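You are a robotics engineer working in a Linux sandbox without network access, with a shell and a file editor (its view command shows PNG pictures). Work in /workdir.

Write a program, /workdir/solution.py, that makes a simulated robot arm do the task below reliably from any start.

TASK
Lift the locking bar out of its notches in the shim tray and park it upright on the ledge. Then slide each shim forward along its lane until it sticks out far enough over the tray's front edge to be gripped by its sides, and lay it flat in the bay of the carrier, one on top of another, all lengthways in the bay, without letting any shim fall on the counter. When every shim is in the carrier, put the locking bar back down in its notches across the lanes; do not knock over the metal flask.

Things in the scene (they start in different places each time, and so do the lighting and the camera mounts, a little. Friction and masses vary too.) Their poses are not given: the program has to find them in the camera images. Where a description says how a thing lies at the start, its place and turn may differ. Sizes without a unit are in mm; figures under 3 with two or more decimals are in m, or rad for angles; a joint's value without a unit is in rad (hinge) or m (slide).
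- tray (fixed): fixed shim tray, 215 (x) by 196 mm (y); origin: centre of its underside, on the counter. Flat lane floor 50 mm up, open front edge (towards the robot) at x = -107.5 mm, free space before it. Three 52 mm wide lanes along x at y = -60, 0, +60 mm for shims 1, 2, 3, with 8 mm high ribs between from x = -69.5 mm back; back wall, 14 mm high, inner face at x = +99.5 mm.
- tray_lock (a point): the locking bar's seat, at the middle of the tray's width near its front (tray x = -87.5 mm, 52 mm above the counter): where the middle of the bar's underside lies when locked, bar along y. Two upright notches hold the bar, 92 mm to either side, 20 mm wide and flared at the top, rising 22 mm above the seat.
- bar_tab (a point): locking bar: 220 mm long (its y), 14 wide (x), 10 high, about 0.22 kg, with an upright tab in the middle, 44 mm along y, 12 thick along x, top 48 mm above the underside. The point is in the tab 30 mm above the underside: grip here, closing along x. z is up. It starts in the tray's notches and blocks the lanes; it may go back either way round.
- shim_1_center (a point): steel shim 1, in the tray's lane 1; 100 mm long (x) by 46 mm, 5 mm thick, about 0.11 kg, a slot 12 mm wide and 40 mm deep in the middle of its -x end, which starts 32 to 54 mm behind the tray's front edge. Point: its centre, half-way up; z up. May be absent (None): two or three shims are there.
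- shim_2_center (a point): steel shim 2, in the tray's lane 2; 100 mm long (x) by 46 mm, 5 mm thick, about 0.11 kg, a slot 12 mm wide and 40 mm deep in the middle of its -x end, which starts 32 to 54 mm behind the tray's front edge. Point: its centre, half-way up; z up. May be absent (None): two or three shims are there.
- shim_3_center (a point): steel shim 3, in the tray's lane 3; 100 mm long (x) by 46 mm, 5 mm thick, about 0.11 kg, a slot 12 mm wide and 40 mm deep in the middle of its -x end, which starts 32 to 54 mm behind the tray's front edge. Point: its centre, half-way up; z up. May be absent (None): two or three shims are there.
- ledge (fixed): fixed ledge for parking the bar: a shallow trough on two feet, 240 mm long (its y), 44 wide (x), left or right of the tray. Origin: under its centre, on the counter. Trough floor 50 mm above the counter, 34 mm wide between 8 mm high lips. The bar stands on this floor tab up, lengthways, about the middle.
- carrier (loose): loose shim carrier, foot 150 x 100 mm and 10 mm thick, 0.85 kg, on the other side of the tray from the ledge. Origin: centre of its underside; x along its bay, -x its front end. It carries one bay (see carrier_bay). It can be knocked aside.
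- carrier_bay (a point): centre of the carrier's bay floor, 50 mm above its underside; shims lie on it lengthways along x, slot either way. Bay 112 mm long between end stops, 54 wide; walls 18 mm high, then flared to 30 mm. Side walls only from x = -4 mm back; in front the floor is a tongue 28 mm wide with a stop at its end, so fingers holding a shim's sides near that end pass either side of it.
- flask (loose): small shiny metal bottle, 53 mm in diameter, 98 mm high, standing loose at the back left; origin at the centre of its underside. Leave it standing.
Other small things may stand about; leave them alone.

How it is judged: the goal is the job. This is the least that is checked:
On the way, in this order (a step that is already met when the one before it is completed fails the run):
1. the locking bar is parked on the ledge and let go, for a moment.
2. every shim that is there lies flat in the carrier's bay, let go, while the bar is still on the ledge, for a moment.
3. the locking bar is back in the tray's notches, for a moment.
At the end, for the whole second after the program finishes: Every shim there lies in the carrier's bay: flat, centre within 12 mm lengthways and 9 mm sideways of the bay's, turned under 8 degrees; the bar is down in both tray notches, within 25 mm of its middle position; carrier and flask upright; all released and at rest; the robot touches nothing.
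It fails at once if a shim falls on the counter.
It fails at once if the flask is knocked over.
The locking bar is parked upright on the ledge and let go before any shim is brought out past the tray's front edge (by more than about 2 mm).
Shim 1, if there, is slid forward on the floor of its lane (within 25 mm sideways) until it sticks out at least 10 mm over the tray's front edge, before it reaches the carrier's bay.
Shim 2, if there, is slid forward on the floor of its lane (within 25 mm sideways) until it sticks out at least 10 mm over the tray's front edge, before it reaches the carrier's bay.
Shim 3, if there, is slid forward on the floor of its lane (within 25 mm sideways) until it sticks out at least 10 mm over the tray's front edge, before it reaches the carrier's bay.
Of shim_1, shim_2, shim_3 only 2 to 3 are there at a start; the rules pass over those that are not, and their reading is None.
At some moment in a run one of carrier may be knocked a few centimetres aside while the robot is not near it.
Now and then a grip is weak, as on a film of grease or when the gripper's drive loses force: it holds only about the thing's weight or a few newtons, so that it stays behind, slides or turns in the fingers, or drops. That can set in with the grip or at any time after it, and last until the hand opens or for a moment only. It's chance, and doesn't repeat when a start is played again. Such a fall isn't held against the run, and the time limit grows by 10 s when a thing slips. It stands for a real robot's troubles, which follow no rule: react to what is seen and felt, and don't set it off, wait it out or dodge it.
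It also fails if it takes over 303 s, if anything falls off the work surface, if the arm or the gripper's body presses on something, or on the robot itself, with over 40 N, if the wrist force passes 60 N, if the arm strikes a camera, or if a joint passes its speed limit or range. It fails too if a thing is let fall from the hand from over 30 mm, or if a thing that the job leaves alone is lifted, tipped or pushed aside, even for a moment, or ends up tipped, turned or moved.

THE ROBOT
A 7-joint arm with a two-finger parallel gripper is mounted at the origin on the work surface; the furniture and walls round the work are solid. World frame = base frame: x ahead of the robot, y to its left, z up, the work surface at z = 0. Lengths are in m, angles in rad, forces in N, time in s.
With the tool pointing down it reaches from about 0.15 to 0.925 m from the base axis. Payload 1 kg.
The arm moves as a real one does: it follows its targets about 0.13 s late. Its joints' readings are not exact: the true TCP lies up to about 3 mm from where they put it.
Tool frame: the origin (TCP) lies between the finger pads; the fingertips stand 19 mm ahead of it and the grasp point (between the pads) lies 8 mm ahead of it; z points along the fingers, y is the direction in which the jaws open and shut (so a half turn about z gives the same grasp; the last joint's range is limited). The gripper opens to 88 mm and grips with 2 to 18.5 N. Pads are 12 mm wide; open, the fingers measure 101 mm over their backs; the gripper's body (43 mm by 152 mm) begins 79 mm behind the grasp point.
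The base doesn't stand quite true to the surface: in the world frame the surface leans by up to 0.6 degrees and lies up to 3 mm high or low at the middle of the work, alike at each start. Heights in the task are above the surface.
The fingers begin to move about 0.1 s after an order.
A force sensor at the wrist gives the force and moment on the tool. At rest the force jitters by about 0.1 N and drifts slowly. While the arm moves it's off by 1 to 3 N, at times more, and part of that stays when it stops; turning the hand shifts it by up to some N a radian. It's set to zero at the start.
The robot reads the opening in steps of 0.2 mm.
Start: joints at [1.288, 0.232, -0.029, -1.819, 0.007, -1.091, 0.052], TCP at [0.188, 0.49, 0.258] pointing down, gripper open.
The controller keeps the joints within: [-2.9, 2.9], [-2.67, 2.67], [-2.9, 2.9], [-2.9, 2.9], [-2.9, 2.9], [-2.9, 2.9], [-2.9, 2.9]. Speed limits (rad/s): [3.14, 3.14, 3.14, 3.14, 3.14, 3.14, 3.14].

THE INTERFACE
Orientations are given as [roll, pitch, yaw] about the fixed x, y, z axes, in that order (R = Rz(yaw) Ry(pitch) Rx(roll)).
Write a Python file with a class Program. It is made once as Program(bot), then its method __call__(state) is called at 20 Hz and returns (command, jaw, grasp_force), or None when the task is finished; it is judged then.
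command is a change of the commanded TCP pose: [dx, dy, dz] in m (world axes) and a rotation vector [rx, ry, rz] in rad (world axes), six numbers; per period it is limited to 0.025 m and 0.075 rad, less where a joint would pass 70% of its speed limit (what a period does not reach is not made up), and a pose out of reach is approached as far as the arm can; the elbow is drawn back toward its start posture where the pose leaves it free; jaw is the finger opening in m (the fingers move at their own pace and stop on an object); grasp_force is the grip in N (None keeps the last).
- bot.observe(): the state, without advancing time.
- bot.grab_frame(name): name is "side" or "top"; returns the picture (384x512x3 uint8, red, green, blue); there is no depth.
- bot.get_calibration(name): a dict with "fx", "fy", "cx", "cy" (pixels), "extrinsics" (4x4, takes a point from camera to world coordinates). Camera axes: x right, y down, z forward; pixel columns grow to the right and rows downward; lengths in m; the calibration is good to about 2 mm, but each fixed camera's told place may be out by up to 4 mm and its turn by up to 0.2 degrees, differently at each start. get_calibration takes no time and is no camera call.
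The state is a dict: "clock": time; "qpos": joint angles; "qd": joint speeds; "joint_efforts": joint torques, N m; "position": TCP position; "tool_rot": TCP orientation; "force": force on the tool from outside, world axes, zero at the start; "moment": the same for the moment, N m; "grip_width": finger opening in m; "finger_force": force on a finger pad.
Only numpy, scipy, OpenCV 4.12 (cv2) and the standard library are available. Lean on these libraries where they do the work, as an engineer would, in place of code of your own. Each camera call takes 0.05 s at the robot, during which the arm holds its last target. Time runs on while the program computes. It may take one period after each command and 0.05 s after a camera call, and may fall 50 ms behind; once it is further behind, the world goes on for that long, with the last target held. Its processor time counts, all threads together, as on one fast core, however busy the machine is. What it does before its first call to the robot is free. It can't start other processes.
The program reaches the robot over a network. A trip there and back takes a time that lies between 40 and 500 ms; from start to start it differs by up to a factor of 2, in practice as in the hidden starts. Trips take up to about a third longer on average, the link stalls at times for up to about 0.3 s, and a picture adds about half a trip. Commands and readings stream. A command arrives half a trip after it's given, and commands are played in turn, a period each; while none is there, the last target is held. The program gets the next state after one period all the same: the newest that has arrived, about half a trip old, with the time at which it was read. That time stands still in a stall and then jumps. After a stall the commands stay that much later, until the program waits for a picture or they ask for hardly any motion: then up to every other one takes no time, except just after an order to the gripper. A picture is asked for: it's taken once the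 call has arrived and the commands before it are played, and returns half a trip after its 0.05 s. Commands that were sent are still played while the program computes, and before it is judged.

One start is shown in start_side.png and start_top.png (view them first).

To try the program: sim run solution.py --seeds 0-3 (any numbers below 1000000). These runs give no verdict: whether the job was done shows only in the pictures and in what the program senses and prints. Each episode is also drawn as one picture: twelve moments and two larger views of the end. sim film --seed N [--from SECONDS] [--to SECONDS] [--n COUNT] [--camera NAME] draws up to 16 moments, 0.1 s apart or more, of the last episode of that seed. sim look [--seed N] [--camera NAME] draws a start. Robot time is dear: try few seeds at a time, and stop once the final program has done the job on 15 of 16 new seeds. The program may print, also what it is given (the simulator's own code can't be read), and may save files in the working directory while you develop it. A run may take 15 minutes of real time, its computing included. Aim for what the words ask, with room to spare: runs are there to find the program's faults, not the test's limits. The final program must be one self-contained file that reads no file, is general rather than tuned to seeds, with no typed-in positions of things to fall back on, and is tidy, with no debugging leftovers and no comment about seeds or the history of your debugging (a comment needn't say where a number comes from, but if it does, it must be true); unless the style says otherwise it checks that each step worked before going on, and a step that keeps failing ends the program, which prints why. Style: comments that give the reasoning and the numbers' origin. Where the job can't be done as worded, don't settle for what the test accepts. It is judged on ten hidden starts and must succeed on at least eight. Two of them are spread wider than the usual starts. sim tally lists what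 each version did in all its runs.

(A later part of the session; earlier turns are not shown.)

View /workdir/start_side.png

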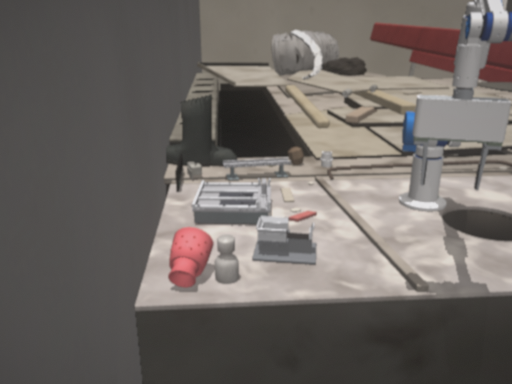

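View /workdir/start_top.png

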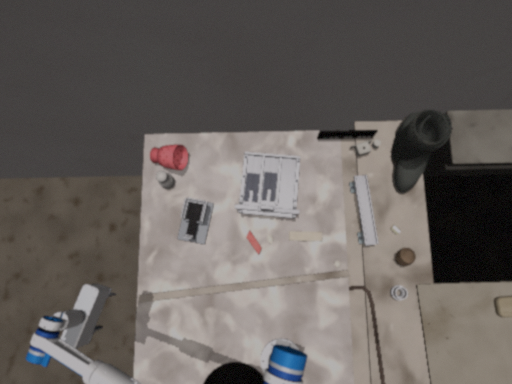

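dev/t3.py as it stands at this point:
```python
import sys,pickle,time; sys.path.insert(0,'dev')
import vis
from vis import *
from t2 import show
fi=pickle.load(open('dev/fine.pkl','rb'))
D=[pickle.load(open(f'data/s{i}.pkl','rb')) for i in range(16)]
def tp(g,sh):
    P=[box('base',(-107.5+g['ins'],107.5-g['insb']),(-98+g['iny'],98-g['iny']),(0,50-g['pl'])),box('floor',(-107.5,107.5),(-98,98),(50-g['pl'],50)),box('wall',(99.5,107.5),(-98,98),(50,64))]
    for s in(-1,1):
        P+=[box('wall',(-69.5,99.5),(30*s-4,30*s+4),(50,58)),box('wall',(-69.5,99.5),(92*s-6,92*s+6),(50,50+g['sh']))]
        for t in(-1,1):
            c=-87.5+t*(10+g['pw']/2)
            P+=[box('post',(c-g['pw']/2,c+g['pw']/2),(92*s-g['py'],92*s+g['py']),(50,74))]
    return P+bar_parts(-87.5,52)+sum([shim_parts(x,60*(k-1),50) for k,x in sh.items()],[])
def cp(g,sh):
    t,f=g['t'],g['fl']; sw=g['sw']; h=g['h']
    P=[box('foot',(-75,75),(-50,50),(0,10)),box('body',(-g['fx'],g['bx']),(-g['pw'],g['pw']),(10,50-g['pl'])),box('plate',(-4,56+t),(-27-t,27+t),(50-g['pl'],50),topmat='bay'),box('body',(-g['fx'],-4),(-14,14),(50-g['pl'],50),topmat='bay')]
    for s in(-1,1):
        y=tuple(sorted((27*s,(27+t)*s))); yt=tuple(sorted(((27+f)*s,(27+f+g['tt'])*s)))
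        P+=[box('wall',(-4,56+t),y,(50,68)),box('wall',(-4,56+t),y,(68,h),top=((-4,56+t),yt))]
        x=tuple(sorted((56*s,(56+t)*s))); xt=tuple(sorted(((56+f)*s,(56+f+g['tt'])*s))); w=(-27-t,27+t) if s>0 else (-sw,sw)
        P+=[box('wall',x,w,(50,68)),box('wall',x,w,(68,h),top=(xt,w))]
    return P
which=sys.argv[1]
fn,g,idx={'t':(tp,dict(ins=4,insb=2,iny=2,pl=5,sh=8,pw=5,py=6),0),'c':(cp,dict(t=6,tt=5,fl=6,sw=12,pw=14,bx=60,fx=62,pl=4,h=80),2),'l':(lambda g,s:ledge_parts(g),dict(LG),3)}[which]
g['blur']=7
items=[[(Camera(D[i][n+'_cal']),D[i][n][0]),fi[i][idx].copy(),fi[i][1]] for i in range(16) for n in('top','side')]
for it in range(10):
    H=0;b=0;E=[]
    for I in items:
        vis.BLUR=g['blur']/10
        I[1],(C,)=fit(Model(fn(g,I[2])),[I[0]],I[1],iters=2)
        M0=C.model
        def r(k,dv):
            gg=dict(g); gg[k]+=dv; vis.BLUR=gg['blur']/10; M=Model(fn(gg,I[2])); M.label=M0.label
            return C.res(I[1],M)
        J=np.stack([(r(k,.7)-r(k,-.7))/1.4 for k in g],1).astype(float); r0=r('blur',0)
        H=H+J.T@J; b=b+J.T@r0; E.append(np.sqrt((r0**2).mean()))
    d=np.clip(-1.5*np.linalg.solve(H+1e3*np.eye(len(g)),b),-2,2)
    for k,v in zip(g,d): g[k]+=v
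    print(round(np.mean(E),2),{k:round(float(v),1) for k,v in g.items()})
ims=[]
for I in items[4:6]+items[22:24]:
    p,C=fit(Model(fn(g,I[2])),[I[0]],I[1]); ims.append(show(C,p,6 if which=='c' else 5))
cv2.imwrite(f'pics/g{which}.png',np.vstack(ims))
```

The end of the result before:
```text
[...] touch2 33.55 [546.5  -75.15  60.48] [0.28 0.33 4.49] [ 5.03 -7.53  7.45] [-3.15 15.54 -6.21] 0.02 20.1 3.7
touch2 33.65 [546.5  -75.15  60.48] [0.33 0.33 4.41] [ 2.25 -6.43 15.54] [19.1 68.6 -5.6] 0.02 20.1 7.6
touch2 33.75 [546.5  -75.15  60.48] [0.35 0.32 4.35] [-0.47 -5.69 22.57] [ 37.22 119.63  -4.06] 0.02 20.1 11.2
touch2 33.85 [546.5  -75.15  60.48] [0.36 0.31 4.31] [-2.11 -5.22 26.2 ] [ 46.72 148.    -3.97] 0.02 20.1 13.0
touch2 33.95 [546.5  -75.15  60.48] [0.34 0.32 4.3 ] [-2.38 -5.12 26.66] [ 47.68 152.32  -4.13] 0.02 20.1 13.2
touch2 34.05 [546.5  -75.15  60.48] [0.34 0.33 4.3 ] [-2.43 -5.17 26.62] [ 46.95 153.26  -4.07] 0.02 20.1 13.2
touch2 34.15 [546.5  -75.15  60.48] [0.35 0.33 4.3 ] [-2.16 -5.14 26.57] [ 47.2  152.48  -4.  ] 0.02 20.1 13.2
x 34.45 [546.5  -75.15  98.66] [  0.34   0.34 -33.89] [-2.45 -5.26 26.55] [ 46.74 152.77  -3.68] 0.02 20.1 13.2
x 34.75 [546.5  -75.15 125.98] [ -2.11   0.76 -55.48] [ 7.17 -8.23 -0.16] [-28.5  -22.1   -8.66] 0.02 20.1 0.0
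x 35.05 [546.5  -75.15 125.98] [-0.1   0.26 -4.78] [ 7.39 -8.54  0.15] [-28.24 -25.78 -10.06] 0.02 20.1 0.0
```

```bash
cd /workdir; mkdir -p src; cat > src/a_vision.py <<'E'
"""Move the shims from the tray into the carrier, with the locking bar parked meanwhile.

Seeing: a pixel covers about 3.4 mm, more than the job's clearances, so things are located by
drawing their box models and fitting the drawing to the picture, which is good to a fraction of
a pixel. The cameras' stated poses can be out by several mm, so the hand first feels where the
tray is and the cameras are shifted to agree with it.

Acting: the job is one generator that yields a command per period. Each step is checked by feel
or by sight, and after a mishap the program looks again and carries on from what it finds.

Dimensions of things are in mm, poses are [x, y, z, yaw] (m, rad) with optional [pitch, roll].
"""
import cv2
import numpy as np
from scipy import fft
from scipy.spatial.transform import Rotation

cv2.setNumThreads(1)    # all threads' processor time is charged, so more of them gain nothing
MM = 1e-3


# ------------------------------------------------------------------------------- geometry

def attitude(pose):
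    """Rotation matrix of a pose."""
    yaw, pitch, roll = np.r_[pose[3:], 0.0, 0.0][:3]
    return Rotation.from_euler("ZYX", [yaw, pitch, roll]).as_matrix()


def at(pose, *xyz):
    """World position of a point given in mm in a thing's frame."""
    return pose[:3] + attitude(pose) @ np.array(xyz, float) * MM


def local(pose, point):
    """A world point in a thing's frame, in mm."""
    return (np.asarray(point)[:3] - pose[:3]) @ attitude(pose) / MM


def wrap(angle, period=2 * np.pi):
    return (angle + period / 2) % period - period / 2


def box(material, x, y, z, top=None, top_material=None):
    """A box from its x, y, z ranges; `top` gives other x, y ranges for its upper face."""
    def ring(xs, ys, height):
        (x0, x1), (y0, y1) = sorted(xs), sorted(ys)
        return [(x0, y0, height), (x1, y0, height), (x1, y1, height), (x0, y1, height)]
    corners = ring(x, y, z[0]) + ring(*(top or (x, y)), z[1])
    return np.array(corners) * MM, material, top_material or material


# The models follow the task's description. What it leaves out (wall thicknesses, the flare,
# plinths and feet) was measured in the camera pictures.

def shim_parts(x=0.0, y=0.0, z=-2.5):
    height = (z, z + 5)
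    return [box("shim", (x - 10, x + 50), (y - 23, y + 23), height),
            box("shim", (x - 50, x - 10), (y - 23, y - 6), height),
            box("shim", (x - 50, x - 10), (y + 6, y + 23), height)]


def bar_parts(x=0.0, z=0.0):
    return [box("bar", (x - 7, x + 7), (-110, 110), (z, z + 10)),
            box("bar", (x - 6, x + 6), (-22, 22), (z + 10, z + 48))]


def tray_parts():
    parts = [box("plinth", (-103.5, 103.5), (-94, 94), (0, 45)),
             box("floor", (-107.5, 107.5), (-98, 98), (45, 50)),
             box("wall", (99.5, 107.5), (-98, 98), (50, 64))]
    for s in (-1, 1):
        parts += [box("wall", (-69.5, 99.5), (26 * s, 34 * s), (50, 58)),
                  box("wall", (-69.5, 99.5), (86 * s, 98 * s), (50, 58)),
                  box("post", (-104.5, -97.5), (86 * s, 98 * s), (50, 74)),
                  box("post", (-77.5, -70.5), (86 * s, 98 * s), (50, 74))]
    return parts


def carrier_parts(shims=0):
    parts = [box("foot", (-75, 75), (-50, 50), (0, 10)),
             box("body", (-63, 63), (-14, 14), (10, 44)),
             box("body", (-63, -4), (-14, 14), (44, 50), top_material="bay"),
             box("plate", (-4, 63), (-34, 34), (44, 50), top_material="bay")]
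    for s in (-1, 1):
        side, across = (27 * s, 34 * s), (-34, 34) if s > 0 else (-12.5, 12.5)
        parts += [box("wall", (-4, 63), side, (50, 68)),
                  box("wall", (-4, 63), side, (68, 80), top=((-4, 63), (33 * s, 39 * s))),
                  box("wall", (56 * s, 63 * s), across, (50, 68)),
                  box("wall", (56 * s, 63 * s), across, (68, 80), top=((62 * s, 68 * s), across))]
    for level in range(shims):
        parts += shim_parts(z=49.9 + 5 * level)
    return parts


def ledge_parts():
    parts = [box("trough", (-22, 22), (-120, 120), (44, 50))]
    for s in (-1, 1):
        parts += [box("lip", (17 * s, 22 * s), (-120, 120), (50, 58)),
                  box("foot", (-30, 30), (70 * s, 106 * s), (0, 4)),
                  box("foot", (-10, 10), (83 * s, 94 * s), (4, 44))]
    return parts


# --------------------------------------------------------------------------------- vision

class Camera:
    def __init__(self, calibration):
        pose = np.array(calibration["extrinsics"], float)
        self.axes, self.eye = pose[:3, :3], pose[:3, 3].copy()
        self.focal = np.array([calibration["fx"], calibration["fy"]])
        self.centre = np.array([calibration["cx"], calibration["cy"]])

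    def project(self, points):
        q = (points - self.eye) @ self.axes
        return q[..., :2] / q[..., 2:] * self.focal + self.centre


class View:
    """A picture together with the camera that took it."""

    def __init__(self, camera, image):
        self.camera, self.image = camera, image.astype(np.float32)

    def sample(self, points):
        """Colours at a 2-D grid of world points."""
        pixels = self.camera.project(points).astype(np.float32)
        return cv2.remap(self.image, pixels, None, cv2.INTER_LINEAR, borderMode=cv2.BORDER_REPLICATE)


class Model:
    """Boxes that can be drawn; faces alike in material and direction share a label (a colour)."""
    FACES = np.array([[4, 5, 6, 7], [3, 2, 1, 0], [0, 1, 5, 4], [1, 2, 6, 5], [2, 3, 7, 6], [3, 0, 4, 7]])
    OVERSAMPLE = 4

    def __init__(self, parts):
        self.corners = np.array([part[0] for part in parts])
        self.quads = q = self.corners[:, self.FACES]
        normals = np.cross(q[:, :, 2] - q[:, :, 0], q[:, :, 3] - q[:, :, 1])
        self.normals = normals / np.linalg.norm(normals, axis=-1, keepdims=True)
        directions = np.round(self.normals * 4).astype(int)
        known = {}
        self.labels = [[known.setdefault((part[1 if j else 2], *directions[i, j]), len(known) + 1)
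                        for j in range(6)] for i, part in enumerate(parts)]

    def draw(self, camera, pose, window):
        """Oversampled label image of the window (left, top, width, height)."""
        turn, k = attitude(pose), self.OVERSAMPLE
        eye = (camera.eye - pose[:3]) @ turn
        pixels = (camera.project(self.quads @ turn.T + pose[:3]) - window[:2] + 0.5) * k - 0.5
        pixels = np.round(pixels * 16).astype(np.int32)
        facing = np.einsum("ijk,ijk->ij", eye - self.quads[:, :, 0], self.normals) > 0
        # The cameras look down on everything: paint low parts before high ones, far before near.
        distance = np.linalg.norm(self.corners.mean(1) - eye, axis=1)
        image = np.zeros((window[3] * k, window[2] * k), np.uint8)
        for i in np.lexsort((-distance, np.round(self.corners[:, 0, 2], 3))):
            for j in np.flatnonzero(facing[i]):
                cv2.fillConvexPoly(image, pixels[i, j], self.labels[i][j], cv2.LINE_8, 4)
        return image


class Match:
    """A model laid over one view. Lighting and paint vary, so the faces' colours are solved from
    the picture, and the background is continued inwards from round the outline. Pixels that the
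    model cannot explain (shadows, things in front) are weighted down."""
    BLUR = 0.8      # the cameras' blur in pixels, measured in their pictures
    OUTLIER = 10.0  # grey levels; several times the pictures' noise

    def __init__(self, model, view, pose):
        self.model, self.camera = model, view.camera
        size = np.array(view.image.shape[1::-1])
        pixels = self.camera.project(model.corners.reshape(-1, 3) @ attitude(pose).T + pose[:3])
        lo = np.clip(np.floor(pixels.min(0)) - 6, 0, size - 8).astype(int)
        hi = np.clip(np.ceil(pixels.max(0)) + 7, lo + 8, size).astype(int)
        self.window = np.r_[lo, hi - lo]
        self.image = view.image[lo[1]:hi[1], lo[0]:hi[0]]
        labels = model.draw(self.camera, pose, self.window)
        seen = np.union1d(np.flatnonzero(np.bincount(labels.ravel())), [1])
        seen = seen[seen > 0]
        cover = np.stack([self.soften((labels == k).astype(np.float32)) for k in seen], -1)
        total = cover.sum(-1, keepdims=True)
        outside, mean = (total < 0.02).astype(np.float32), self.image.mean((0, 1))
        self.background = ((cv2.GaussianBlur(self.image * outside, (0, 0), 1.5) + 1e-4 * mean)
                           / (cv2.GaussianBlur(outside, (0, 0), 1.5)[..., None] + 1e-4))
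        self.inside = total[..., 0] >= 0.02
        share, target = cover[self.inside], (self.image - (1 - total) * self.background)[self.inside]
        self.weight = np.ones((len(share), 1), np.float32)
        for _ in range(3):
            # The small pull towards the mean keeps barely visible faces from taking wild colours.
            weighted = (share * self.weight).T
            colours = np.linalg.solve(weighted @ share + 0.03 * np.eye(len(seen)),
                                      weighted @ target + 0.03 * mean)
            error = ((share @ colours - target) ** 2).mean(1, keepdims=True)
            self.weight = 1 / (1 + error / self.OUTLIER ** 2)
        self.palette = np.tile(np.r_[mean, 1].astype(np.float32), (256, 1, 1))
        self.palette[0], self.palette[seen, 0, :3] = 0, colours

    def soften(self, oversampled):
        small = cv2.resize(oversampled, tuple(self.window[2:].tolist()), interpolation=cv2.INTER_AREA)
        return cv2.GaussianBlur(small, (0, 0), self.BLUR)

    def render(self, pose):
        labels = self.model.draw(self.camera, pose, self.window)
        drawn = self.soften(cv2.LUT(cv2.merge([labels] * 4), self.palette))
        return drawn[..., :3] + (1 - drawn[..., 3:]) * self.background

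    def residual(self, pose):
        return ((self.render(pose) - self.image)[self.inside] * np.sqrt(self.weight)).ravel()

    def likeness(self, pose):
        """Correlation, up to 1, between the edges in the drawing and in the picture."""
        a, b = (fine_detail(image, 1.5)[self.inside].ravel() for image in (self.render(pose), self.image))
        return float(a @ b / (np.linalg.norm(a) * np.linalg.norm(b) + 1e-6))


def fine_detail(image, sigma):
    return image - cv2.GaussianBlur(image, (0, 0), sigma)


def fit(model, views, pose, free=(0, 1, 3), rounds=10):
    """Refine the `free` entries of a pose; returns it with its likeness (mean over the views).
    Gauss-Newton steps alternate with solving the colours anew. The drawing is rasterised, so its
    derivatives are taken over steps of about a third of a pixel."""
    pose = np.array(pose, float)
    steps = np.diag([MM, MM, MM, 0.015, 0.03, 0.05][:len(pose)])[list(free)]
    for _ in range(rounds):
        matches = [Match(model, view, pose) for view in views]

        def residual(p):
            return np.concatenate([m.residual(p) for m in matches])
        jacobian = np.stack([residual(pose + h) - residual(pose - h) for h in steps], 1) / 2
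        move = -np.linalg.lstsq(jacobian.T @ jacobian, jacobian.T @ residual(pose), rcond=None)[0]
        pose += np.clip(1.3 * move, -3, 3) @ steps     # overshoot: the colours hold the pose back
        if np.abs(move).max() < 0.08:
            break
    return pose, float(np.mean([m.likeness(pose) for m in matches]))


class Finder:
    """Coarse search for a flat pattern, at every place and a set of turns, in a plan of the area
    the arm can reach. The pattern is a list of rectangles (x0, x1, y0, y1, brightness)."""
    CELL = 0.004
    XS, YS = np.arange(0.1, 0.9, CELL), np.arange(-0.66, 0.66, CELL)
    PADDED = (375, 240)

    def __init__(self, rectangles, yaws, surround):
        self.yaws, self.spectra = yaws, []
        footprint = [r[:4] + (1,) for r in rectangles]
        for yaw in yaws:
            mask = (self.stencil(footprint, yaw, 0) > 0.1).astype(np.float32)
            pattern = fine_detail(self.stencil(rectangles, yaw, surround), 2.5) * mask
            self.spectra.append((self.spectrum(pattern / np.linalg.norm(pattern)), self.spectrum(mask)))
        self.area = mask.sum()

    def stencil(self, rectangles, yaw, surround, half=38, k=4):
        image = np.full(((2 * half + 1) * k,) * 2, surround, np.float32)
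        turn = attitude([0, 0, 0, yaw])[:2, :2]
        for x0, x1, y0, y1, value in rectangles:
            cells = np.array([(x0, y0), (x1, y0), (x1, y1), (x0, y1)]) @ turn.T * MM / self.CELL
            points = np.round(((cells + half + 0.5) * k - 0.5) * 16).astype(np.int32)
            cv2.fillConvexPoly(image, points, value, cv2.LINE_8, 4)
        image = cv2.resize(image, None, fx=1 / k, fy=1 / k, interpolation=cv2.INTER_AREA)
        return cv2.GaussianBlur(image, (0, 0), 0.7)

    def spectrum(self, kernel):
        padded = np.zeros(self.PADDED, np.float32)
        padded[:len(kernel), :len(kernel)] = kernel
        return np.conj(fft.rfft2(np.roll(padded, -(len(kernel) // 2), (0, 1))))

    @classmethod
    def plan(cls, view, height):
        """The picture as seen from straight above, true for things at this height."""
        x, y = np.meshgrid(cls.XS, cls.YS)
        return view.sample(np.dstack([x, y, np.full_like(x, height)]))

    def search(self, field, count, noise=3.0):
        """The best `count` separate places, as (normalised correlation, x, y, yaw)."""
        detail = fine_detail(field, 2.5)
        first, second = fft.rfft2(detail, self.PADDED), fft.rfft2(detail ** 2, self.PADDED)
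        scores = np.array([
            fft.irfft2(first * pattern, self.PADDED)
            / np.sqrt(np.abs(fft.irfft2(second * mask, self.PADDED)) + self.area * noise ** 2)
            for pattern, mask in self.spectra])[:, :len(self.YS), :len(self.XS)]
        best, found = scores.max(0), []
        for _ in range(count):
            _, score, _, (i, j) = cv2.minMaxLoc(best)
            found.append((score, self.XS[i], self.YS[j], self.yaws[scores[:, j, i].argmax()]))
            cv2.circle(best, (i, j), 8, -1, cv2.FILLED)
        return found


LANES = (-60, 0, 60)
FLOOR, FRONT = 50, -107.5           # the tray's lane floor (z) and front edge (x)
SEAT = (-87.5, 0, 52)               # the locked bar's underside in the tray
SHIM, BAR, LEDGE = Model(shim_parts()), Model(bar_parts()), Model(ledge_parts())
CARRIERS = [Model(carrier_parts(shims)) for shims in range(4)]


def make_finders():
    """Patterns as the top camera sees them: pale walls, dark shims, a black bay floor."""
    def turns(limit, step):
        return np.radians(np.arange(-limit, limit + 1, step))
    tray = [(-107, 107, -98, 98, 150), (99, 107, -98, 98, 190)]
    tray += [(-69, 100, y - w, y + w, 190) for y, w in ((-92, 6), (-30, 4), (30, 4), (92, 6))]
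    trays = []
    for absent in (None,) + LANES:
        shims = [r for y in LANES if y != absent
                 for r in ((-64, 36, y - 23, y + 23, 90), (-64, -24, y - 6, y + 6, 150))]
        trays.append(Finder(tray + shims, turns(40, 5), 140))
    carrier = [(-75, 75, -50, 50, 100), (-4, 64, -36, 36, 160), (-4, 56, -26, 26, 30),
               (-56, 0, -14, 14, 30), (-66, -56, -14, 14, 160)]
    ledge = [(-34, 34, -132, 132, 0), (-22, 22, -120, 120, 1)]
    return {"tray": trays, "carrier": Finder(carrier, turns(176, 8), 140),
            "ledge": Finder(ledge, turns(88, 4), 0)}


def shims_in_lanes(top, tray):
    """{lane y: shim centre x} from the brightness along each lane, beside the slot. A shim is
    about half as bright as the floor, which is always bare near the back wall."""
    xs, found = np.arange(-85.0, 95.0, 0.5), {}
    for lane in LANES:
        x, y = np.meshgrid(xs, lane + np.array([-16.0, -13.0, 13.0, 16.0]))
        points = np.dstack([x, y, np.full_like(x, FLOOR + 4)]) @ attitude(tray).T * MM + tray[:3]
        profile = top.sample(points).mean((0, 2))
        if np.median(profile[abs(xs + 15) < 30]) < 0.8 * np.median(profile[abs(xs - 72) < 12]):
            slope = np.gradient(profile)
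            found[lane] = xs[np.argmax(slope[200:] - slope[:-200])] + 50    # two edges 100 mm apart
    return found


def full_tray(shims):
    """The tray as it starts: locked, with these shims."""
    parts = tray_parts() + bar_parts(SEAT[0], SEAT[2])
    return Model(parts + [p for lane, x in shims.items() for p in shim_parts(x, lane, FLOOR)])


def find_tray(finders, top):
    """(pose, shims, likeness). Lanes look alike, so guesses one lane apart are all tried."""
    grey = Finder.plan(top, 0.053).mean(2)
    guesses = sorted((g for finder in finders for g in finder.search(grey, 1)), reverse=True)
    best = np.array([*guesses[0][1:3], 0, guesses[0][3]])
    results = []
    for shift in LANES:
        pose = np.r_[at(best, 0, shift, 0), best[3]]
        if len(shims_in_lanes(top, pose)) < 2:
            continue
        for rounds in (3, 6):
            shims = shims_in_lanes(top, pose)
            pose, likeness = fit(full_tray(shims), [top], pose, rounds=rounds)
        results.append((pose, shims, likeness))
    return max(results, key=lambda r: r[2], default=(best, {}, 0.0))


def best_fit(model, views, guesses, z):
    """(pose, likeness) of the coarse guess that the model fits best."""
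    results = [fit(model, views, [x, y, z, yaw], rounds=3) for _, x, y, yaw in guesses]
    return fit(model, views, max(results, key=lambda r: r[1])[0], free=(0, 1, 2, 3) if len(views) > 1 else (0, 1, 3))
E
cat > dev/t4.py <<'E'
import sys,pickle,time; sys.path.insert(0,'src')
from a_vision import *
np.set_printoptions(suppress=True,precision=1,linewidth=200)
t=time.time();F=make_finders();print(time.time()-t)
f=lambda p:np.round(p*[1e3,1e3,1e3,57.3],1)
for i in range(16):
    d=pickle.load(open(f'data/s{i}.pkl','rb')); top,side=[View(Camera(d[n+'_cal']),d[n][0]) for n in('top','side')]
    t=time.time()
    tr,sh,l=find_tray(F['tray'],top)
    ts,ls=fit(full_tray(sh),[side],tr,(0,2,3)); side.camera.eye+=tr[:3]-ts[:3]
    P=Finder.plan(top,.053)
    gc=F['carrier'].search(P.mean(2),3); gl=F['ledge'].search(P[...,2]-P[...,0],3,1.5)
    c,lc=best_fit(CARRIERS[0],[top,side],gc,0); le,ll=best_fit(LEDGE,[top,side],gl,0); t=time.time()-t
    ct,_=fit(CARRIERS[0],[top],c); cs,_=fit(CARRIERS[0],[side],c)
    print(i,f(tr),list(sh),'%.2f'%l,f(ts-tr),'%.2f'%ls,f(c),'%.2f'%lc,f(ct-c),f(cs-c),f(le),'%.2f'%ll,'%.1fs'%t)
    print('     ',[round(fit(CARRIERS[0],[top,side],[g[1],g[2],0,g[3]],rounds=3)[1],2) for g in gc],[round(fit(LEDGE,[top,side],[g[1],g[2],0,g[3]],rounds=3)[1],2) for g in gl],[round(fit(full_tray(shims_in_lanes(top,p)),[top],p)[1],2) for p in [np.r_[at(tr,0,s,0),tr[3]] for s in LANES]])
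E
python3 dev/t4.py
```

```text
1.3433568477630615
0 [604.4 -23.1   0.   -8.6] [0, 60] 0.85 [ 0.   0.  -6.2 -1.1] 0.60 [503.  200.7  -2.7   7.2] 0.76 [2.2 0.  0.  0.2] [-0.4  0.5  0.  -0.4] [ 489.8 -274.4    0.6   85.8] 0.59 2.3s
      [0.71, 0.26, 0.29] [0.57, 0.47, 0.47] [0.74, 0.86, 0.79]
1 [591.4  48.7   0.    7.4] [-60, 60] 0.84 [ 4.4  0.  -0.6  0.1] 0.75 [520.8 233.6   0.7  19.3] 0.79 [-0.   0.1  0.   0. ] [-0. -0.  0.  0.] [ 463.8 -296.8    0.6  -82.4] 0.79 1.3s
      [0.76, 0.33, 0.35] [0.75, 0.47, 0.42] [0.69, 0.84, 0.57]
2 [587.5 -19.6   0.   -6.8] [-60, 0, 60] 0.86 [ 1.9  0.  -4.4 -1.1] 0.29 [493.7 239.1  -4.8 -34.9] 0.78 [ 0.3 -0.2  0.   0.4] [-0.3 -0.1  0.  -0.5] [ 367.  -521.1    0.    89.5] 0.63 1.7s
      [0.58, 0.36, 0.34] [0.6, 0.63, 0.5] [0.76, 0.89, 0.76]
3 [573.4 -29.8   0.    1.3] [-60, 60] 0.87 [ 0.8  0.  -0.4 -0. ] 0.87 [403.2 372.8  -0.7  11.3] 0.73 [1.7 0.  0.  0.3] [-0.1  0.1  0.  -0.3] [ 461.3 -285.     1.1  -87. ] 0.77 1.1s
      [0.73, 0.29, 0.12] [0.75, 0.45, 0.64] [0.75, 0.87, 0.76]
4 [582.  105.4   0.   -1.4] [-60, 0] 0.75 [ 3.6  0.  -1.5  0.4] 0.26 [373.4 356.8  -1.7  -6.8] 0.77 [-2.   0.1  0.  -0.3] [ 0.7 -0.3  0.   0.1] [ 439.1 -280.    -2.1   80.6] 0.74 1.5s
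      [0.73, 0.32, 0.36] [0.71, 0.68, 0.6] [0.8, 0.75, 0.71]
5 [587.9 -16.    0.   -1.7] [0, 60] 0.76 [ 4.2  0.  -3.2 -1. ] 0.48 [529.3 245.1   0.6  -5.3] 0.79 [ 1.9  0.5  0.  -0.5] [-0.1 -0.1  0.   0.1] [ 481.  -293.8   -0.9  -75.4] 0.85 1.4s
      [0.71, 0.39, 0.3] [0.83, 0.68, 0.48] [0.75, 0.76, 0.69]
6 [621.4 -44.5   0.    4.8] [-60, 60] 0.63 [-6.5  0.  -5.2 -0.1] 0.81 [442.3 237.   -0.3 -16.4] 0.76 [-4.1  0.6  0.   0.5] [ 0.5 -0.3  0.  -0.2] [ 469.  -280.4    0.6  -80.8] 0.73 1.4s
      [0.74, 0.28, 0.2] [0.71, 0.65, 0.64] [0.62, 0.76, 0.65]
7 [606.8 -28.8   0.    0.3] [0, 60] 0.69 [ 3.1  0.  -2.5  1. ] 0.53 [500.1 360.    0.7  -2.4] 0.74 [ 2.  -0.   0.  -0.4] [-0.2 -0.2  0.  -0.1] [ 479.3 -272.9    1.    74.6] 0.82 1.5s
      [0.67, 0.4, 0.32] [0.79, 0.43, 0.45] [0.68, 0.68, 0.6]
8 [578.8 -12.7   0.    5. ] [0, 60] 0.77 [2.3 0.  2.2 1.2] 0.54 [507.2 241.9   0.7 -15.2] 0.78 [ 1.7 -0.2  0.   0.1] [-0.3 -0.6  0.  -0.3] [ 455.8 -297.7   -0.1   79.1] 0.80 1.4s
      [0.77, 0.32, 0.27] [0.79, 0.67, 0.59] [0.73, 0.77, 0.76]
9 [595.   45.7   0.    0.2] [-60, 0] 0.76 [ 0.2  0.  -4.3  0.1] 0.32 [384.6 223.   -3.5  14.5] 0.77 [ 1.3  0.2  0.  -0.1] [-0.1 -0.2  0.   0.1] [ 469.8 -280.7   -4.9   78.6] 0.80 1.6s
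      [0.66, 0.32, 0.22] [0.73, 0.64, 0.6] [0.78, 0.87, 0.7]
10 [592.6   8.5   0.    1.8] [-60, 60] 0.84 [ 2.3  0.  -7.6  0.2] 0.84 [345.9 326.6   2.7   8.8] 0.82 [1.5 0.1 0.  0.2] [-0.3 -0.3  0.  -0.3] [ 454.2 -299.5   -0.5   79.3] 0.80 1.1s
      [0.68, 0.49, 0.28] [0.8, 0.67, 0.67] [0.75, 0.87, 0.69]
11 [571.7  36.3   0.    3.9] [0, 60] 0.74 [ 4.3  0.  -1.5  0.4] 0.67 [448.2 396.8   1.7   7.5] 0.64 [-4.4 -0.7  0.   0.9] [ 3.8  0.3  0.  -0.5] [ 456.4 -293.2    0.6  -85.8] 0.73 1.5s
      [0.5, 0.39, 0.38] [0.73, 0.48, 0.67] [0.65, 0.79, 0.67]
12 [581.3  46.9   0.   -5.6] [-60, 0, 60] 0.90 [ 3.   0.  -1.6  0.2] 0.85 [422.4 406.2   1.1   6.9] 0.77 [ 3.1  0.4  0.  -0. ] [-0.3 -0.8  0.  -0.3] [ 471.8 -275.7    0.   -75.3] 0.84 1.3s
      [0.66, 0.35, 0.26] [0.84, 0.3, 0.49] [0.77, 0.89, 0.8]
13 [600.7  24.4   0.    0.4] [-60, 0] 0.89 [-1.9  0.  -1.9  0.1] 0.81 [457.7 249.    1.1  -8.2] 0.80 [ 1.2  0.   0.  -0.5] [-0.5 -1.7  0.  -0.1] [ 473.  -295.8    1.8   83.8] 0.82 1.3s
      [0.71, 0.42, 0.32] [0.8, 0.74, 0.69] [0.79, 0.88, 0.75]
14 [577.7  20.5   0.    3.4] [-60, 0, 60] 0.79 [ 6.7  0.  -3.  -0.9] 0.69 [395.  247.3   1.2   4.1] 0.80 [-0.8  0.2  0.   0.4] [-0.1 -1.1  0.  -0.6] [ 484.  -308.4   -1.    74.7] 0.80 1.5s
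      [0.76, 0.35, 0.3] [0.79, 0.63, 0.53] [0.79, 0.81, 0.77]
15 [609.5  10.7   0.    2.7] [-60, 0, 60] 0.89 [-0.6  0.  -4.6  0.1] 0.83 [405.3 277.6   0.8   7.2] 0.82 [ 0.1 -0.   0.   0.1] [-0.2 -0.2  0.  -0. ] [ 451.3 -285.6    0.4   84.1] 0.76 1.5s
      [0.78, 0.36, 0.36] [0.74, 0.63, 0.58] [0.78, 0.89, 0.75]
```

```bash
cd /workdir; python3 - <<'E'
s=open('src/a_vision.py').read()
a=s.index("class Match:"); b=s.index("class Finder:")
s=s[:a]+'''class Match:
    """A model laid over one view. Lighting and paint vary, so the faces' colours are solved from
    the picture, and the background is continued inwards from round the outline. Pixels that the
    model cannot explain (shadows, things in front) are weighted down. A `rough` match is blurred
    further, so that it still pulls the right way from two or three pixels off."""
    BLUR = 0.8      # the cameras' blur in pixels, measured in their pictures

    def __init__(self, model, view, pose, rough=False):
        self.model, self.camera = model, view.camera
        size = np.array(view.image.shape[1::-1])
        pixels = self.camera.project(model.corners.reshape(-1, 3) @ attitude(pose).T + pose[:3])
        lo = np.clip(np.floor(pixels.min(0)) - 7, 0, size - 8).astype(int)
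        hi = np.clip(np.ceil(pixels.max(0)) + 8, lo + 8, size).astype(int)
        self.window = np.r_[lo, hi - lo]
        self.image, self.blur, outlier = view.image[lo[1]:hi[1], lo[0]:hi[0]], self.BLUR, 10.0
        if rough:
            self.image = cv2.GaussianBlur(self.image, (0, 0), 1.2)
            self.blur, outlier = np.hypot(self.BLUR, 1.2), 25.0
        labels = model.draw(self.camera, pose, self.window)
        seen = np.union1d(np.flatnonzero(np.bincount(labels.ravel())), [1])
        seen = seen[seen > 0]
        cover = np.stack([self.soften((labels == k).astype(np.float32)) for k in seen], -1)
        total = cover.sum(-1, keepdims=True)
        outside, mean = (total < 0.02).astype(np.float32), self.image.mean((0, 1))
        self.background = ((cv2.GaussianBlur(self.image * outside, (0, 0), 2 * self.blur) + 1e-4 * mean)
                           / (cv2.GaussianBlur(outside, (0, 0), 2 * self.blur)[..., None] + 1e-4))
        self.inside = total[..., 0] >= 0.02
        target = (self.image - (1 - total) * self.background)[self.inside]
        self.root = np.ones((len(target), 1), np.float32)       # square roots of the weights
        for _ in range(3):
            # The small pull towards the mean keeps barely visible faces from taking wild colours.
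            self.share = cover[self.inside] * self.root
            self.inverse = np.linalg.inv(self.share.T @ self.share + 0.03 * np.eye(len(seen)))
            colours = self.inverse @ (self.share.T @ (target * self.root) + 0.03 * mean)
            error = ((cover[self.inside] @ colours - target) ** 2).mean(1, keepdims=True)
            self.root = (1 + error / outlier ** 2) ** -0.5
        self.palette = np.tile(np.r_[mean, 1].astype(np.float32), (256, 1, 1))
        self.palette[0], self.palette[seen, 0, :3] = 0, colours

    def soften(self, oversampled):
        small = cv2.resize(oversampled, tuple(self.window[2:].tolist()), interpolation=cv2.INTER_AREA)
        return cv2.GaussianBlur(small, (0, 0), self.blur)

    def render(self, pose):
        labels = self.model.draw(self.camera, pose, self.window)
        drawn = self.soften(cv2.LUT(cv2.merge([labels] * 4), self.palette))
        return drawn[..., :3] + (1 - drawn[..., 3:]) * self.background

    def residual(self, pose):
        """The weighted difference from the picture that no other choice of colours removes."""
        error = (self.render(pose) - self.image)[self.inside] * self.root
        return (error - self.share @ (self.inverse @ (self.share.T @ error))).ravel()

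    def likeness(self, pose):
        """Correlation, up to 1, between the edges in the drawing and in the picture."""
        a, b = (fine_detail(image, 1.5)[self.inside].ravel() for image in (self.render(pose), self.image))
        return float(a @ b / (np.linalg.norm(a) * np.linalg.norm(b) + 1e-6))


def fine_detail(image, sigma):
    return image - cv2.GaussianBlur(image, (0, 0), sigma)


def fit(model, views, pose, free=(0, 1, 3), rough=4, fine=6):
    """Refine the `free` entries of a pose; returns it with its likeness (mean over the views).
    Gauss-Newton steps, first rough, then fine, alternate with solving the colours anew. The
    drawing is rasterised, so its derivatives are taken over about a third of a pixel."""
    pose = np.array(pose, float)
    steps = np.diag([MM, MM, MM, 0.015, 0.03, 0.05][:len(pose)])[list(free)]
    for is_rough, rounds, enough in ((True, rough, 0.4), (False, fine, 0.08)):
        for _ in range(rounds):
            matches = [Match(model, view, pose, is_rough) for view in views]

            def residual(p):
                return np.concatenate([m.residual(p) for m in matches])
            jacobian = np.stack([residual(pose + h) - residual(pose - h) for h in steps], 1) / 2
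            move = -np.linalg.lstsq(jacobian.T @ jacobian, jacobian.T @ residual(pose), rcond=None)[0]
            pose += np.clip(1.3 * move, -4, 4) @ steps      # the weights make plain steps too short
            if np.abs(move).max() < enough:
                break
    return pose, float(np.mean([Match(model, view, pose).likeness(pose) for view in views]))


'''+s[b:]
s=s.replace('''        for rounds in (3, 6):
            shims = shims_in_lanes(top, pose)
            pose, likeness = fit(full_tray(shims), [top], pose, rounds=rounds)''','''        for rough, fine in ((3, 0), (2, 2), (0, 4)):
            shims = shims_in_lanes(top, pose)
            pose, likeness = fit(full_tray(shims), [top], pose, rough=rough, fine=fine)''')
s=s.replace("yaw], rounds=3)","yaw], fine=2)")
open('src/a_vision.py','w').write(s)
E
sed -i 's/rounds=3/fine=2/g' dev/t4.py; python3 dev/t4.py > dev/t4.log &
cat > dev/t5.py <<'E'
import sys,pickle,time; sys.path.insert(0,'src')
from a_vision import *
np.set_printoptions(suppress=True,precision=1,linewidth=200)
fi=pickle.load(open('dev/fine.pkl','rb')); rng=np.random.default_rng(0)
for i in range(16):
    d=pickle.load(open(f'data/s{i}.pkl','rb')); top,side=[View(Camera(d[n+'_cal']),d[n][0]) for n in('top','side')]
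    p,sh,pc,pl=fi[i]; o=[]
    for M,V,q,fr in((full_tray({60*(k-1):x for k,x in sh.items()}),top,p,(0,1,3)),(full_tray({60*(k-1):x for k,x in sh.items()}),side,p,(0,2,3)),(CARRIERS[0],top,pc,(0,1,3)),(CARRIERS[0],side,pc,(0,1,3)),(LEDGE,top,pl,(0,1,3))):
        R=[]
        for k in range(5):
            e=np.zeros(4); e[list(fr)]=rng.uniform(-1,1,3)*[.007,.007,.05 if V is top or M is CARRIERS[0] else .01]
            R.append(fit(M,[V],q+e,fr)[0][list(fr)])
        o.append(np.ptp(R,axis=0)*[1e3,1e3,57.3])
    print(i,*o)
E
python3 dev/t5.py; wait; cat dev/t4.log
```

```text
0 [0.1 0.  0. ] [0.2 0.1 0.2] [0.4 0.1 0. ] [0.  0.1 0.1] [0.3 0.1 0. ]
1 [0. 0. 0.] [0.  0.  0.1] [0.1 0.1 0.1] [0.1 0.4 0.3] [0.5 0.1 0. ]
2 [0. 0. 0.] [0.2 0.3 0.5] [0.2 0.8 0.7] [0.  0.1 0.1] [ 3.  11.2  0.3]
3 [0. 0. 0.] [0.1 0.  0. ] [0.3 0.1 0.1] [0.  0.1 0.1] [0.5 0.1 0. ]
4 [0.  0.2 0.1] [0. 0. 0.] [0.1 0.4 0.3] [0.  0.1 0.1] [0.1 0.3 0.1]
5 [0.2 0.1 0.1] [10.5  0.8  2.4] [0.1 0.1 0. ] [0.1 0.1 0.4] [0.3 0.1 0. ]
6 [0. 0. 0.] [0.1 0.  0. ] [0.  0.1 0.1] [0.1 0.1 0.1] [0.1 0.1 0. ]
7 [4.5 0.2 0.6] [5.3 0.1 0.2] [0.1 0.1 0.1] [0.1 0.2 0.1] [0.2 0.1 0. ]
8 [0.1 0.1 0. ] [6.9 0.2 1.4] [0.1 0.  0. ] [0.1 0.2 0.1] [0.1 0.1 0. ]
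9 [0.6 0.6 0.3] [0.1 0.1 0.2] [0.6 0.2 0.1] [0. 0. 0.] [0.5 0.1 0. ]
10 [0. 0. 0.] [0.3 0.1 0.2] [0.1 0.  0. ] [0. 0. 0.] [0.2 0.1 0. ]
11 [0.4 0.  0.1] [1.  0.1 0.3] [0.4 0.1 0.1] [0.1 0.1 0. ] [0.1 0.  0. ]
12 [0. 0. 0.] [0. 0. 0.] [0.1 0.  0. ] [0.  0.2 0.1] [0.1 0.  0. ]
13 [0. 0. 0.] [0. 0. 0.] [0.1 0.  0.1] [0.2 0.6 0.6] [4.5 3.7 0. ]
14 [0. 0. 0.] [0.5 0.2 0.5] [0.2 0.  0.1] [0.1 0.1 0.1] [0.2 0.1 0. ]
15 [0. 0. 0.] [0. 0. 0.] [0.1 0.  0.1] [0.  0.1 0. ] [1.6 0.2 0. ]
0.9995303153991699
0 [603.6 -22.9   0.   -8.4] [0, 60] 0.87 [-2.4  0.  -9.7 -0.1] 0.80 [504.9 200.3   0.2   7.3] 0.78 [0.8 0.5 0.  0.2] [-0.1 -0.3  0.  -0.3] [ 490.5 -273.2    5.8   85.7] 0.60 2.3s
      [0.78, 0.36, 0.26] [0.6, 0.55, 0.44] [0.75, 0.87, 0.79]
1 [590.4  48.7   0.    7.5] [-60, 60] 0.83 [ 5.3  0.  -0.6  0.1] 0.75 [519.9 233.5   0.7  19.4] 0.79 [ 0.1  0.1  0.  -0.1] [-0.1 -0.2  0.   0.1] [ 463.2 -296.8    0.5  -82.4] 0.79 1.9s
      [0.77, 0.32, 0.33] [0.78, 0.44, 0.43] [0.69, 0.84, 0.57]
2 [585.4 -19.4   0.   -7. ] [-60, 0, 60] 0.89 [  3.6   0.  -11.9  -0.3] 0.80 [491.8 237.3   1.8 -35.4] 0.77 [ 1.  -0.3  0.  -0.2] [-0.2 -0.   0.   0.3] [ 466.9 -285.     0.6  -75.6] 0.64 2.5s
      [0.72, 0.46, 0.42] [0.64, 0.47, 0.49] [0.76, 0.89, 0.77]
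3 [572.9 -29.6   0.    1.4] [-60, 60] 0.87 [ 1.2  0.  -0.4 -0.2] 0.87 [402.6 372.1  -1.2  11.1] 0.73 [2.6 0.4 0.  0. ] [-0.   0.2  0.  -0.1] [ 460.6 -286.1    0.8  -87.2] 0.74 1.9s
      [0.72, 0.25, 0.26] [0.7, 0.47, 0.63] [0.75, 0.87, 0.76]
4 [574.6  46.1   0.   -1.8] [0, 60] 0.84 [ 8.8  0.  -5.9 -0.3] 0.85 [369.1 355.9   2.3  -7. ] 0.77 [ 1.6 -1.1  0.  -0.9] [-0.2  0.1  0.   0.4] [ 437.3 -278.     0.6   80.5] 0.75 2.1s
      [0.71, 0.25, 0.43] [0.76, 0.7, 0.65] [0.73, 0.84, 0.8]
5 [584.3 -15.7   0.   -1.7] [0, 60] 0.76 [ 4.4  0.  -3.8 -2.8] 0.42 [529.  245.1   1.2  -5.4] 0.78 [ 2.5  0.5  0.  -0.3] [-0.1 -1.   0.   0.1] [ 481.1 -293.5   -0.6  -75.4] 0.85 2.2s
      [0.76, 0.38, 0.35] [0.84, 0.71, 0.48] [0.78, 0.77, 0.73]
6 [614.2 -45.3   0.    4.9] [-60, 60] 0.86 [-0.2  0.  -5.5 -0.4] 0.86 [436.9 237.1   0.2 -16.3] 0.78 [1.3 0.3 0.  0.2] [-0.2 -0.3  0.  -0.2] [ 466.9 -279.6    2.9  -80.7] 0.67 1.9s
      [0.78, 0.23, 0.28] [0.7, 0.64, 0.67] [0.68, 0.85, 0.69]
7 [614.5  31.2   0.    0.2] [-60, 0] 0.83 [ 2.3  0.  -2.5 -0.3] 0.79 [500.6 359.2   0.5  -2.8] 0.76 [ 1.7  0.7  0.  -0.2] [-0.1 -0.2  0.   0.1] [ 479.7 -271.3    1.5   74.9] 0.79 1.9s
      [0.76, 0.43, 0.29] [0.79, 0.43, 0.45] [0.75, 0.86, 0.71]
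8 [576.9 -12.8   0.    5.1] [0, 60] 0.76 [ 2.1  0.   2.6 -0.8] 0.54 [507.5 241.7   0.6 -15.3] 0.79 [ 2.2 -0.1  0.   0.2] [-0.5 -0.1  0.  -0. ] [ 455.7 -297.7   -0.5   79.1] 0.79 2.3s
      [0.78, 0.29, 0.27] [0.79, 0.67, 0.61] [0.73, 0.77, 0.77]
9 [591.9  45.7   0.   -0.2] [-60, 0] 0.85 [  1.6   0.  -10.1   0.3] 0.79 [382.7 221.1   1.3  14.5] 0.75 [ 3.7  2.   0.  -0.1] [-0.1 -0.2  0.  -0.1] [ 468.9 -279.6   -0.8   78.7] 0.83 2.1s
      [0.71, 0.34, 0.26] [0.82, 0.69, 0.68] [0.7, 0.85, 0.7]
10 [591.4   8.5   0.    2. ] [-60, 60] 0.86 [ 2.7  0.  -7.9  0.1] 0.83 [345.4 326.5   3.    8.8] 0.82 [2.1 0.2 0.  0.2] [-0.2 -0.1  0.  -0.3] [ 453.8 -299.4   -0.8   79.3] 0.78 2.0s
      [0.69, 0.49, 0.31] [0.77, 0.63, 0.67] [0.76, 0.87, 0.7]
11 [569.3  36.2   0.    4.2] [0, 60] 0.80 [ 8.1  0.  -1.6 -0.2] 0.70 [447.6 396.3   1.4   7.4] 0.76 [-4.5 -0.8  0.   0.8] [ 0.5 -0.   0.  -0.3] [ 460.1 -292.9    0.9  -85.8] 0.76 2.1s
      [0.72, 0.38, 0.35] [0.76, 0.52, 0.69] [0.65, 0.8, 0.71]
12 [580.7  46.6   0.   -5.6] [-60, 0, 60] 0.89 [ 3.4  0.  -1.9  0. ] 0.85 [421.9 405.6   1.9   6.4] 0.79 [3.9 0.9 0.  0.4] [-0.1 -0.4  0.  -0.4] [ 471.4 -275.6    0.5  -75.3] 0.83 2.1s
      [0.76, 0.26, 0.26] [0.84, 0.25, 0.52] [0.73, 0.88, 0.78]
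13 [600.4  24.4   0.    0.4] [-60, 0] 0.88 [-2.   0.  -2.  -0.1] 0.81 [457.5 248.4   1.6  -8.7] 0.82 [ 2.1  0.4  0.  -0. ] [-0.3 -0.9  0.  -0.1] [ 473.8 -294.3    2.4   83.6] 0.77 2.0s
      [0.79, 0.42, 0.25] [0.79, 0.72, 0.69] [0.77, 0.88, 0.75]
14 [582.  -39.8   0.    3. ] [0, 60] 0.79 [ 2.3  0.  -6.   2.3] 0.43 [399.2 246.8   4.    3.9] 0.73 [-5.8  0.2  0.   0.6] [-0.  -1.   0.  -0.4] [ 486.9 -308.8    0.7   74.7] 0.77 2.3s
      [0.59, 0.4, 0.37] [0.75, 0.69, 0.53] [0.76, 0.8, 0.83]
15 [609.   10.8   0.    2.8] [-60, 0, 60] 0.89 [-0.3  0.  -4.9  0. ] 0.83 [404.7 277.2   1.1   7.2] 0.82 [1.  0.3 0.  0.1] [-0.1 -0.1  0.  -0.1] [ 451.3 -285.1    2.8   83.8] 0.80 2.2s
      [0.8, 0.33, 0.36] [0.78, 0.64, 0.57] [0.78, 0.89, 0.75]
```

```bash
cd /workdir; python3 - <<'E'
s=open('src/a_vision.py').read()
s=s.replace('''    """Boxes that can be drawn; faces alike in material and direction share a label (a colour)."""''','''    """Boxes that can be drawn; faces alike in material and direction share a label (a colour).
    `sliders` lists loose pieces as (their boxes' indices, axis); how far each has slid is a
    further entry of the pose, after the six usual ones."""''')
s=s.replace('''    def __init__(self, parts):
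        self.corners''','''    def __init__(self, parts, sliders=()):
        self.sliders = sliders
        self.corners''')
s=s.replace('''        pixels = (camera.project(self.quads @ turn.T''','''        quads = self.quads.copy()
        for (boxes, axis), slid in zip(self.sliders, pose[6:]):
            quads[boxes, :, :, axis] += slid
        pixels = (camera.project(quads @ turn.T''')
s=s.replace("np.diag([MM, MM, MM, 0.015, 0.03, 0.05][:len(pose)])","np.diag(([MM, MM, MM, 0.015, 0.03, 0.05] + [MM] * 9)[:len(pose)])")
a=s.index("def full_tray"); b=s.index("def best_fit")
s=s[:a]+'''def fit_full_tray(top, side, guess):
    """Fit the tray as it starts, with the bar and the shims free to slide in it.
    Returns (likeness, pose by the top camera, pose by the side camera, {lane y: shim x})."""
    shims = shims_in_lanes(top, guess)
    if len(shims) < 2:
        return 0.0, guess, guess, shims
    parts = bar_parts(SEAT[0], SEAT[2]) + [p for y, x in shims.items() for p in shim_parts(x, y, FLOOR)]
    sliders = [(slice(0, 2), 1)] + [(slice(2 + 3 * k, 5 + 3 * k), 0) for k in range(len(shims))]
    model, slid = Model(parts + tray_parts(), sliders), tuple(range(6, 6 + len(sliders)))
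    by_top, top_likeness = fit(model, [top], np.r_[guess, 0, 0, np.zeros(len(slid))], (0, 1, 3) + slid)
    by_side, side_likeness = fit(model, [side], by_top, (0, 2))
    shims = {y: x + moved / MM for (y, x), moved in zip(shims.items(), by_top[7:])}
    return (top_likeness + side_likeness) / 2, by_top, by_side, shims


def find_tray(finders, top, side):
    """As fit_full_tray, from a coarse search. Lanes look alike, so the best guess is also tried
    one lane to either side."""
    grey = Finder.plan(top, 0.053).mean(2)
    _, x, y, yaw = max(finder.search(grey, 1)[0] for finder in finders)
    guesses = [np.r_[at(np.array([x, y, 0, yaw]), 0, shift, 0), yaw] for shift in LANES]
    return max((fit_full_tray(top, side, guess) for guess in guesses), key=lambda result: result[0])


'''+s[b:]
open('src/a_vision.py','w').write(s)
E
cat > dev/t4.py <<'E'
import sys,pickle,time; sys.path.insert(0,'src')
from a_vision import *
np.set_printoptions(suppress=True,precision=1,linewidth=200)
F=make_finders()
f=lambda p:np.round(p[:4]*[1e3,1e3,1e3,57.3],1)
for i in range(int(sys.argv[1]),int(sys.argv[2])):
    d=pickle.load(open(f'data/s{i}.pkl','rb')); top,side=[View(Camera(d[n+'_cal']),d[n][0]) for n in('top','side')]
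    t=time.time()
    l,tr,ts,sh=find_tray(F['tray'],top,side)
    alt=[fit_full_tray(top,side,np.r_[at(tr,dx,s,0),tr[3]]) for dx,s in ((0,-60),(0,60),(-8,0),(8,0))]; t=time.time()
    side.camera.eye+=tr[:3]-ts[:3]
    P=Finder.plan(top,.053)
    gc=F['carrier'].search(P.mean(2),3); gl=F['ledge'].search(P[...,2]-P[...,0],3,1.5)
    c,lc=best_fit(CARRIERS[0],[top,side],gc,0); le,ll=best_fit(LEDGE,[top,side],gl,0); t=time.time()-t
    ct,_=fit(CARRIERS[0],[top],c); cs,_=fit(CARRIERS[0],[side],c);lt,_=fit(LEDGE,[top],le); ls,_=fit(LEDGE,[side],le,(0,2))
    print(i,f(tr),np.array(list(sh.values())),'bar %.1f'%(tr[6]*1e3),'%.2f'%l,[round(a[0],2) for a in alt],np.array([a[1][0]-tr[0] for a in alt[2:]])*1e3,f(ts-tr),'\n     ',f(c),'%.2f'%lc,f(ct-cs),f(le),'%.2f'%ll,f(lt-ls))
E
for k in 0 4 8 12; do python3 dev/t4.py $k $((k+4)) > dev/t4_$k.log & done; wait; cat dev/t4_{0,4,8,12}.log
```

```text
0 [603.1 -22.9   0.   -8.4] [-7.3 -7. ] bar 6.4 0.84 [0.0, 0.63, 0.84, 0.84] [-0.  0.] [-2.   0.  -9.6  0. ] 
      [504.6 200.3   0.    7.3] 0.78 [1.2 0.8 0.  0.5] [ 490.6 -274.4    0.9   85.7] 0.67 [-1.3  0.  -4.5  0. ]
1 [590.6  48.5   0.    7.4] [-12.8 -21.6] bar 1.9 0.79 [0.0, 0.0, 0.79, 0.79] [0. 0.] [ 5.4  0.  -0.6  0. ] 
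      [519.8 233.5   0.8  19.4] 0.79 [ 0.4  0.5  0.  -0.1] [ 463.2 -296.8    0.5  -82.4] 0.79 [ 0.8  0.1 -0.1  0.1]
2 [585.3 -19.4   0.   -6.9] [-20.  -16.5  -5.3] bar 3.2 0.85 [0.59, 0.55, 0.85, 0.85] [0. 0.] [  3.7   0.  -11.9   0. ] 
      [491.6 237.1   1.7 -35.5] 0.77 [ 1.5  0.3  0.  -0. ] [ 466.9 -285.     0.4  -75.5] 0.64 [-1.6 -0.5 -1.  -0. ]
3 [573.1 -29.6   0.    1.5] [-10.  -19.1] bar -1.1 0.87 [0.0, 0.0, 0.87, 0.87] [-0. -0.] [ 1.1  0.  -0.3  0. ] 
      [402.8 372.2  -1.1  11. ] 0.73 [2.5 0.2 0.  0.2] [ 461.1 -285.     1.   -87.2] 0.76 [ 1.9  1.5 -3.6  0.1]
4 [573.8  46.1   0.   -1.8] [-3.4 -5.2] bar -8.1 0.85 [0.0, 0.53, 0.85, 0.86] [0.7 0. ] [ 9.4  0.  -6.   0. ] 
      [368.5 356.    2.4  -6.9] 0.76 [ 2.4 -1.   0.  -1.1] [ 437.2 -277.7    0.7   80.7] 0.75 [-0.4 -0.   0.1 -0.1]
5 [599.1  43.3   0.   -2.8] [-18.2 -23.2] bar -2.7 0.81 [0.64, 0.0, 0.81, 0.81] [-0.1  0. ] [ 3.5  0.  -3.1  0. ] 
      [529.9 245.3   0.6  -5.3] 0.79 [ 1.9  1.3  0.  -0.4] [ 482.  -293.7   -1.6  -75.5] 0.85 [ 0.3  0.  -0.1  0.1]
6 [614.2 -45.3   0.    4.8] [ -4.5 -13.5] bar -7.5 0.87 [0.0, 0.0, 0.87, 0.87] [-0. -0.] [-0.1  0.  -5.6  0. ] 
      [436.8 237.1   0.3 -16.2] 0.78 [1.5 0.5 0.  0.5] [ 466.7 -280.3    0.7  -80.8] 0.70 [ 4.1  0.2 -0.1  0.1]
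7 [615.5  31.2   0.    0.4] [-19.9 -24.1] bar -6.2 0.85 [0.61, 0.0, 0.85, 0.85] [-0. -0.] [ 1.8  0.  -2.6  0. ] 
      [501.1 359.2   0.6  -2.8] 0.77 [ 1.3  0.9  0.  -0.3] [ 480.1 -271.     1.6   75. ] 0.78 [-0.2 -0.6 -0.  -0.3]
8 [584.5  47.4   0.    4.8] [-23.7 -22.3 -20.5] bar -3.0 0.85 [0.7, 0.65, 0.85, 0.85] [0. 0.] [2.1 0.  2.9 0. ] 
      [507.4 241.7   0.3 -15.3] 0.79 [2.6 0.2 0.  0.1] [ 455.8 -297.8   -0.8   79.1] 0.80 [ 1.3 -0.1  0.   0. ]
9 [591.8  46.1   0.   -0.1] [-8.1 -3.4] bar -6.0 0.83 [0.57, 0.0, 0.75, 0.83] [-2. -0.] [  1.6   0.  -10.2   0. ] 
      [382.6 221.1   1.4  14.6] 0.75 [3.6 2.1 0.  0.1] [ 469.3 -279.6   -0.8   78.7] 0.83 [-1.5  0.2 -0.  -0.1]
10 [590.3   8.5   0.    2.1] [-7.5 -6.6] bar -1.8 0.85 [0.0, 0.0, 0.85, 0.85] [0. 0.] [ 3.   0.  -7.9  0. ] 
      [345.2 326.5   3.    8.7] 0.81 [2.7 0.3 0.  0.4] [ 453.8 -299.5   -0.9   79.3] 0.78 [ 0.8 -0.1 -0.2 -0. ]
11 [568.8  36.    0.    4.3] [-7.3 -5.5] bar 2.3 0.75 [0.0, 0.57, 0.74, 0.75] [-1.   0.1] [ 8.3  0.  -1.7  0. ] 
      [447.4 396.3   1.4   7.4] 0.77 [-4.9 -0.8  0.   1.3] [ 459.9 -292.9    0.9  -85.7] 0.76 [-9.2 -0.5  0.1 -0.2]
12 [581.6  46.5   0.   -5.7] [ -7.6 -24.  -16.3] bar -2.0 0.87 [0.64, 0.55, 0.87, 0.87] [-0. -0.] [ 2.8  0.  -1.9  0. ] 
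      [422.6 405.7   1.9   6.4] 0.80 [3.3 1.1 0.  0.8] [ 471.9 -275.5    0.4  -75.3] 0.83 [-1.7 -0.2 -0.1  0. ]
13 [600.7  24.4   0.    0.5] [-18.8 -13.2] bar 5.4 0.85 [0.64, 0.0, 0.85, 0.85] [-0. -0.] [-1.9  0.  -2.   0. ] 
      [457.4 248.4   1.5  -8.6] 0.82 [2.6 1.5 0.  0.1] [ 473.3 -294.6    3.3   83.8] 0.79 [-0.1 -0.8 -0.3 -0.1]
14 [581.1  20.5   0.    3.1] [-20.1 -20.9 -13.3] bar 3.2 0.82 [0.6, 0.47, 0.82, 0.82] [ 0. -0.] [ 8.1  0.  -3.4  0. ] 
      [393.7 247.1   1.5   4.1] 0.80 [0.1 1.3 0.  1. ] [ 482.7 -308.1   -1.1   74.7] 0.79 [ 1.  -0.3 -0.2  0. ]
15 [609.3  10.9   0.    2.9] [-15.3 -20.6 -10.3] bar -0.1 0.86 [0.65, 0.41, 0.86, 0.86] [-0.  0.] [-0.5  0.  -4.8  0. ] 
      [404.9 277.3   1.    7.2] 0.83 [0.9 0.3 0.  0.1] [ 451.2 -285.3    1.3   84. ] 0.76 [ 1.9 -0.2 -0.3 -0.1]
```

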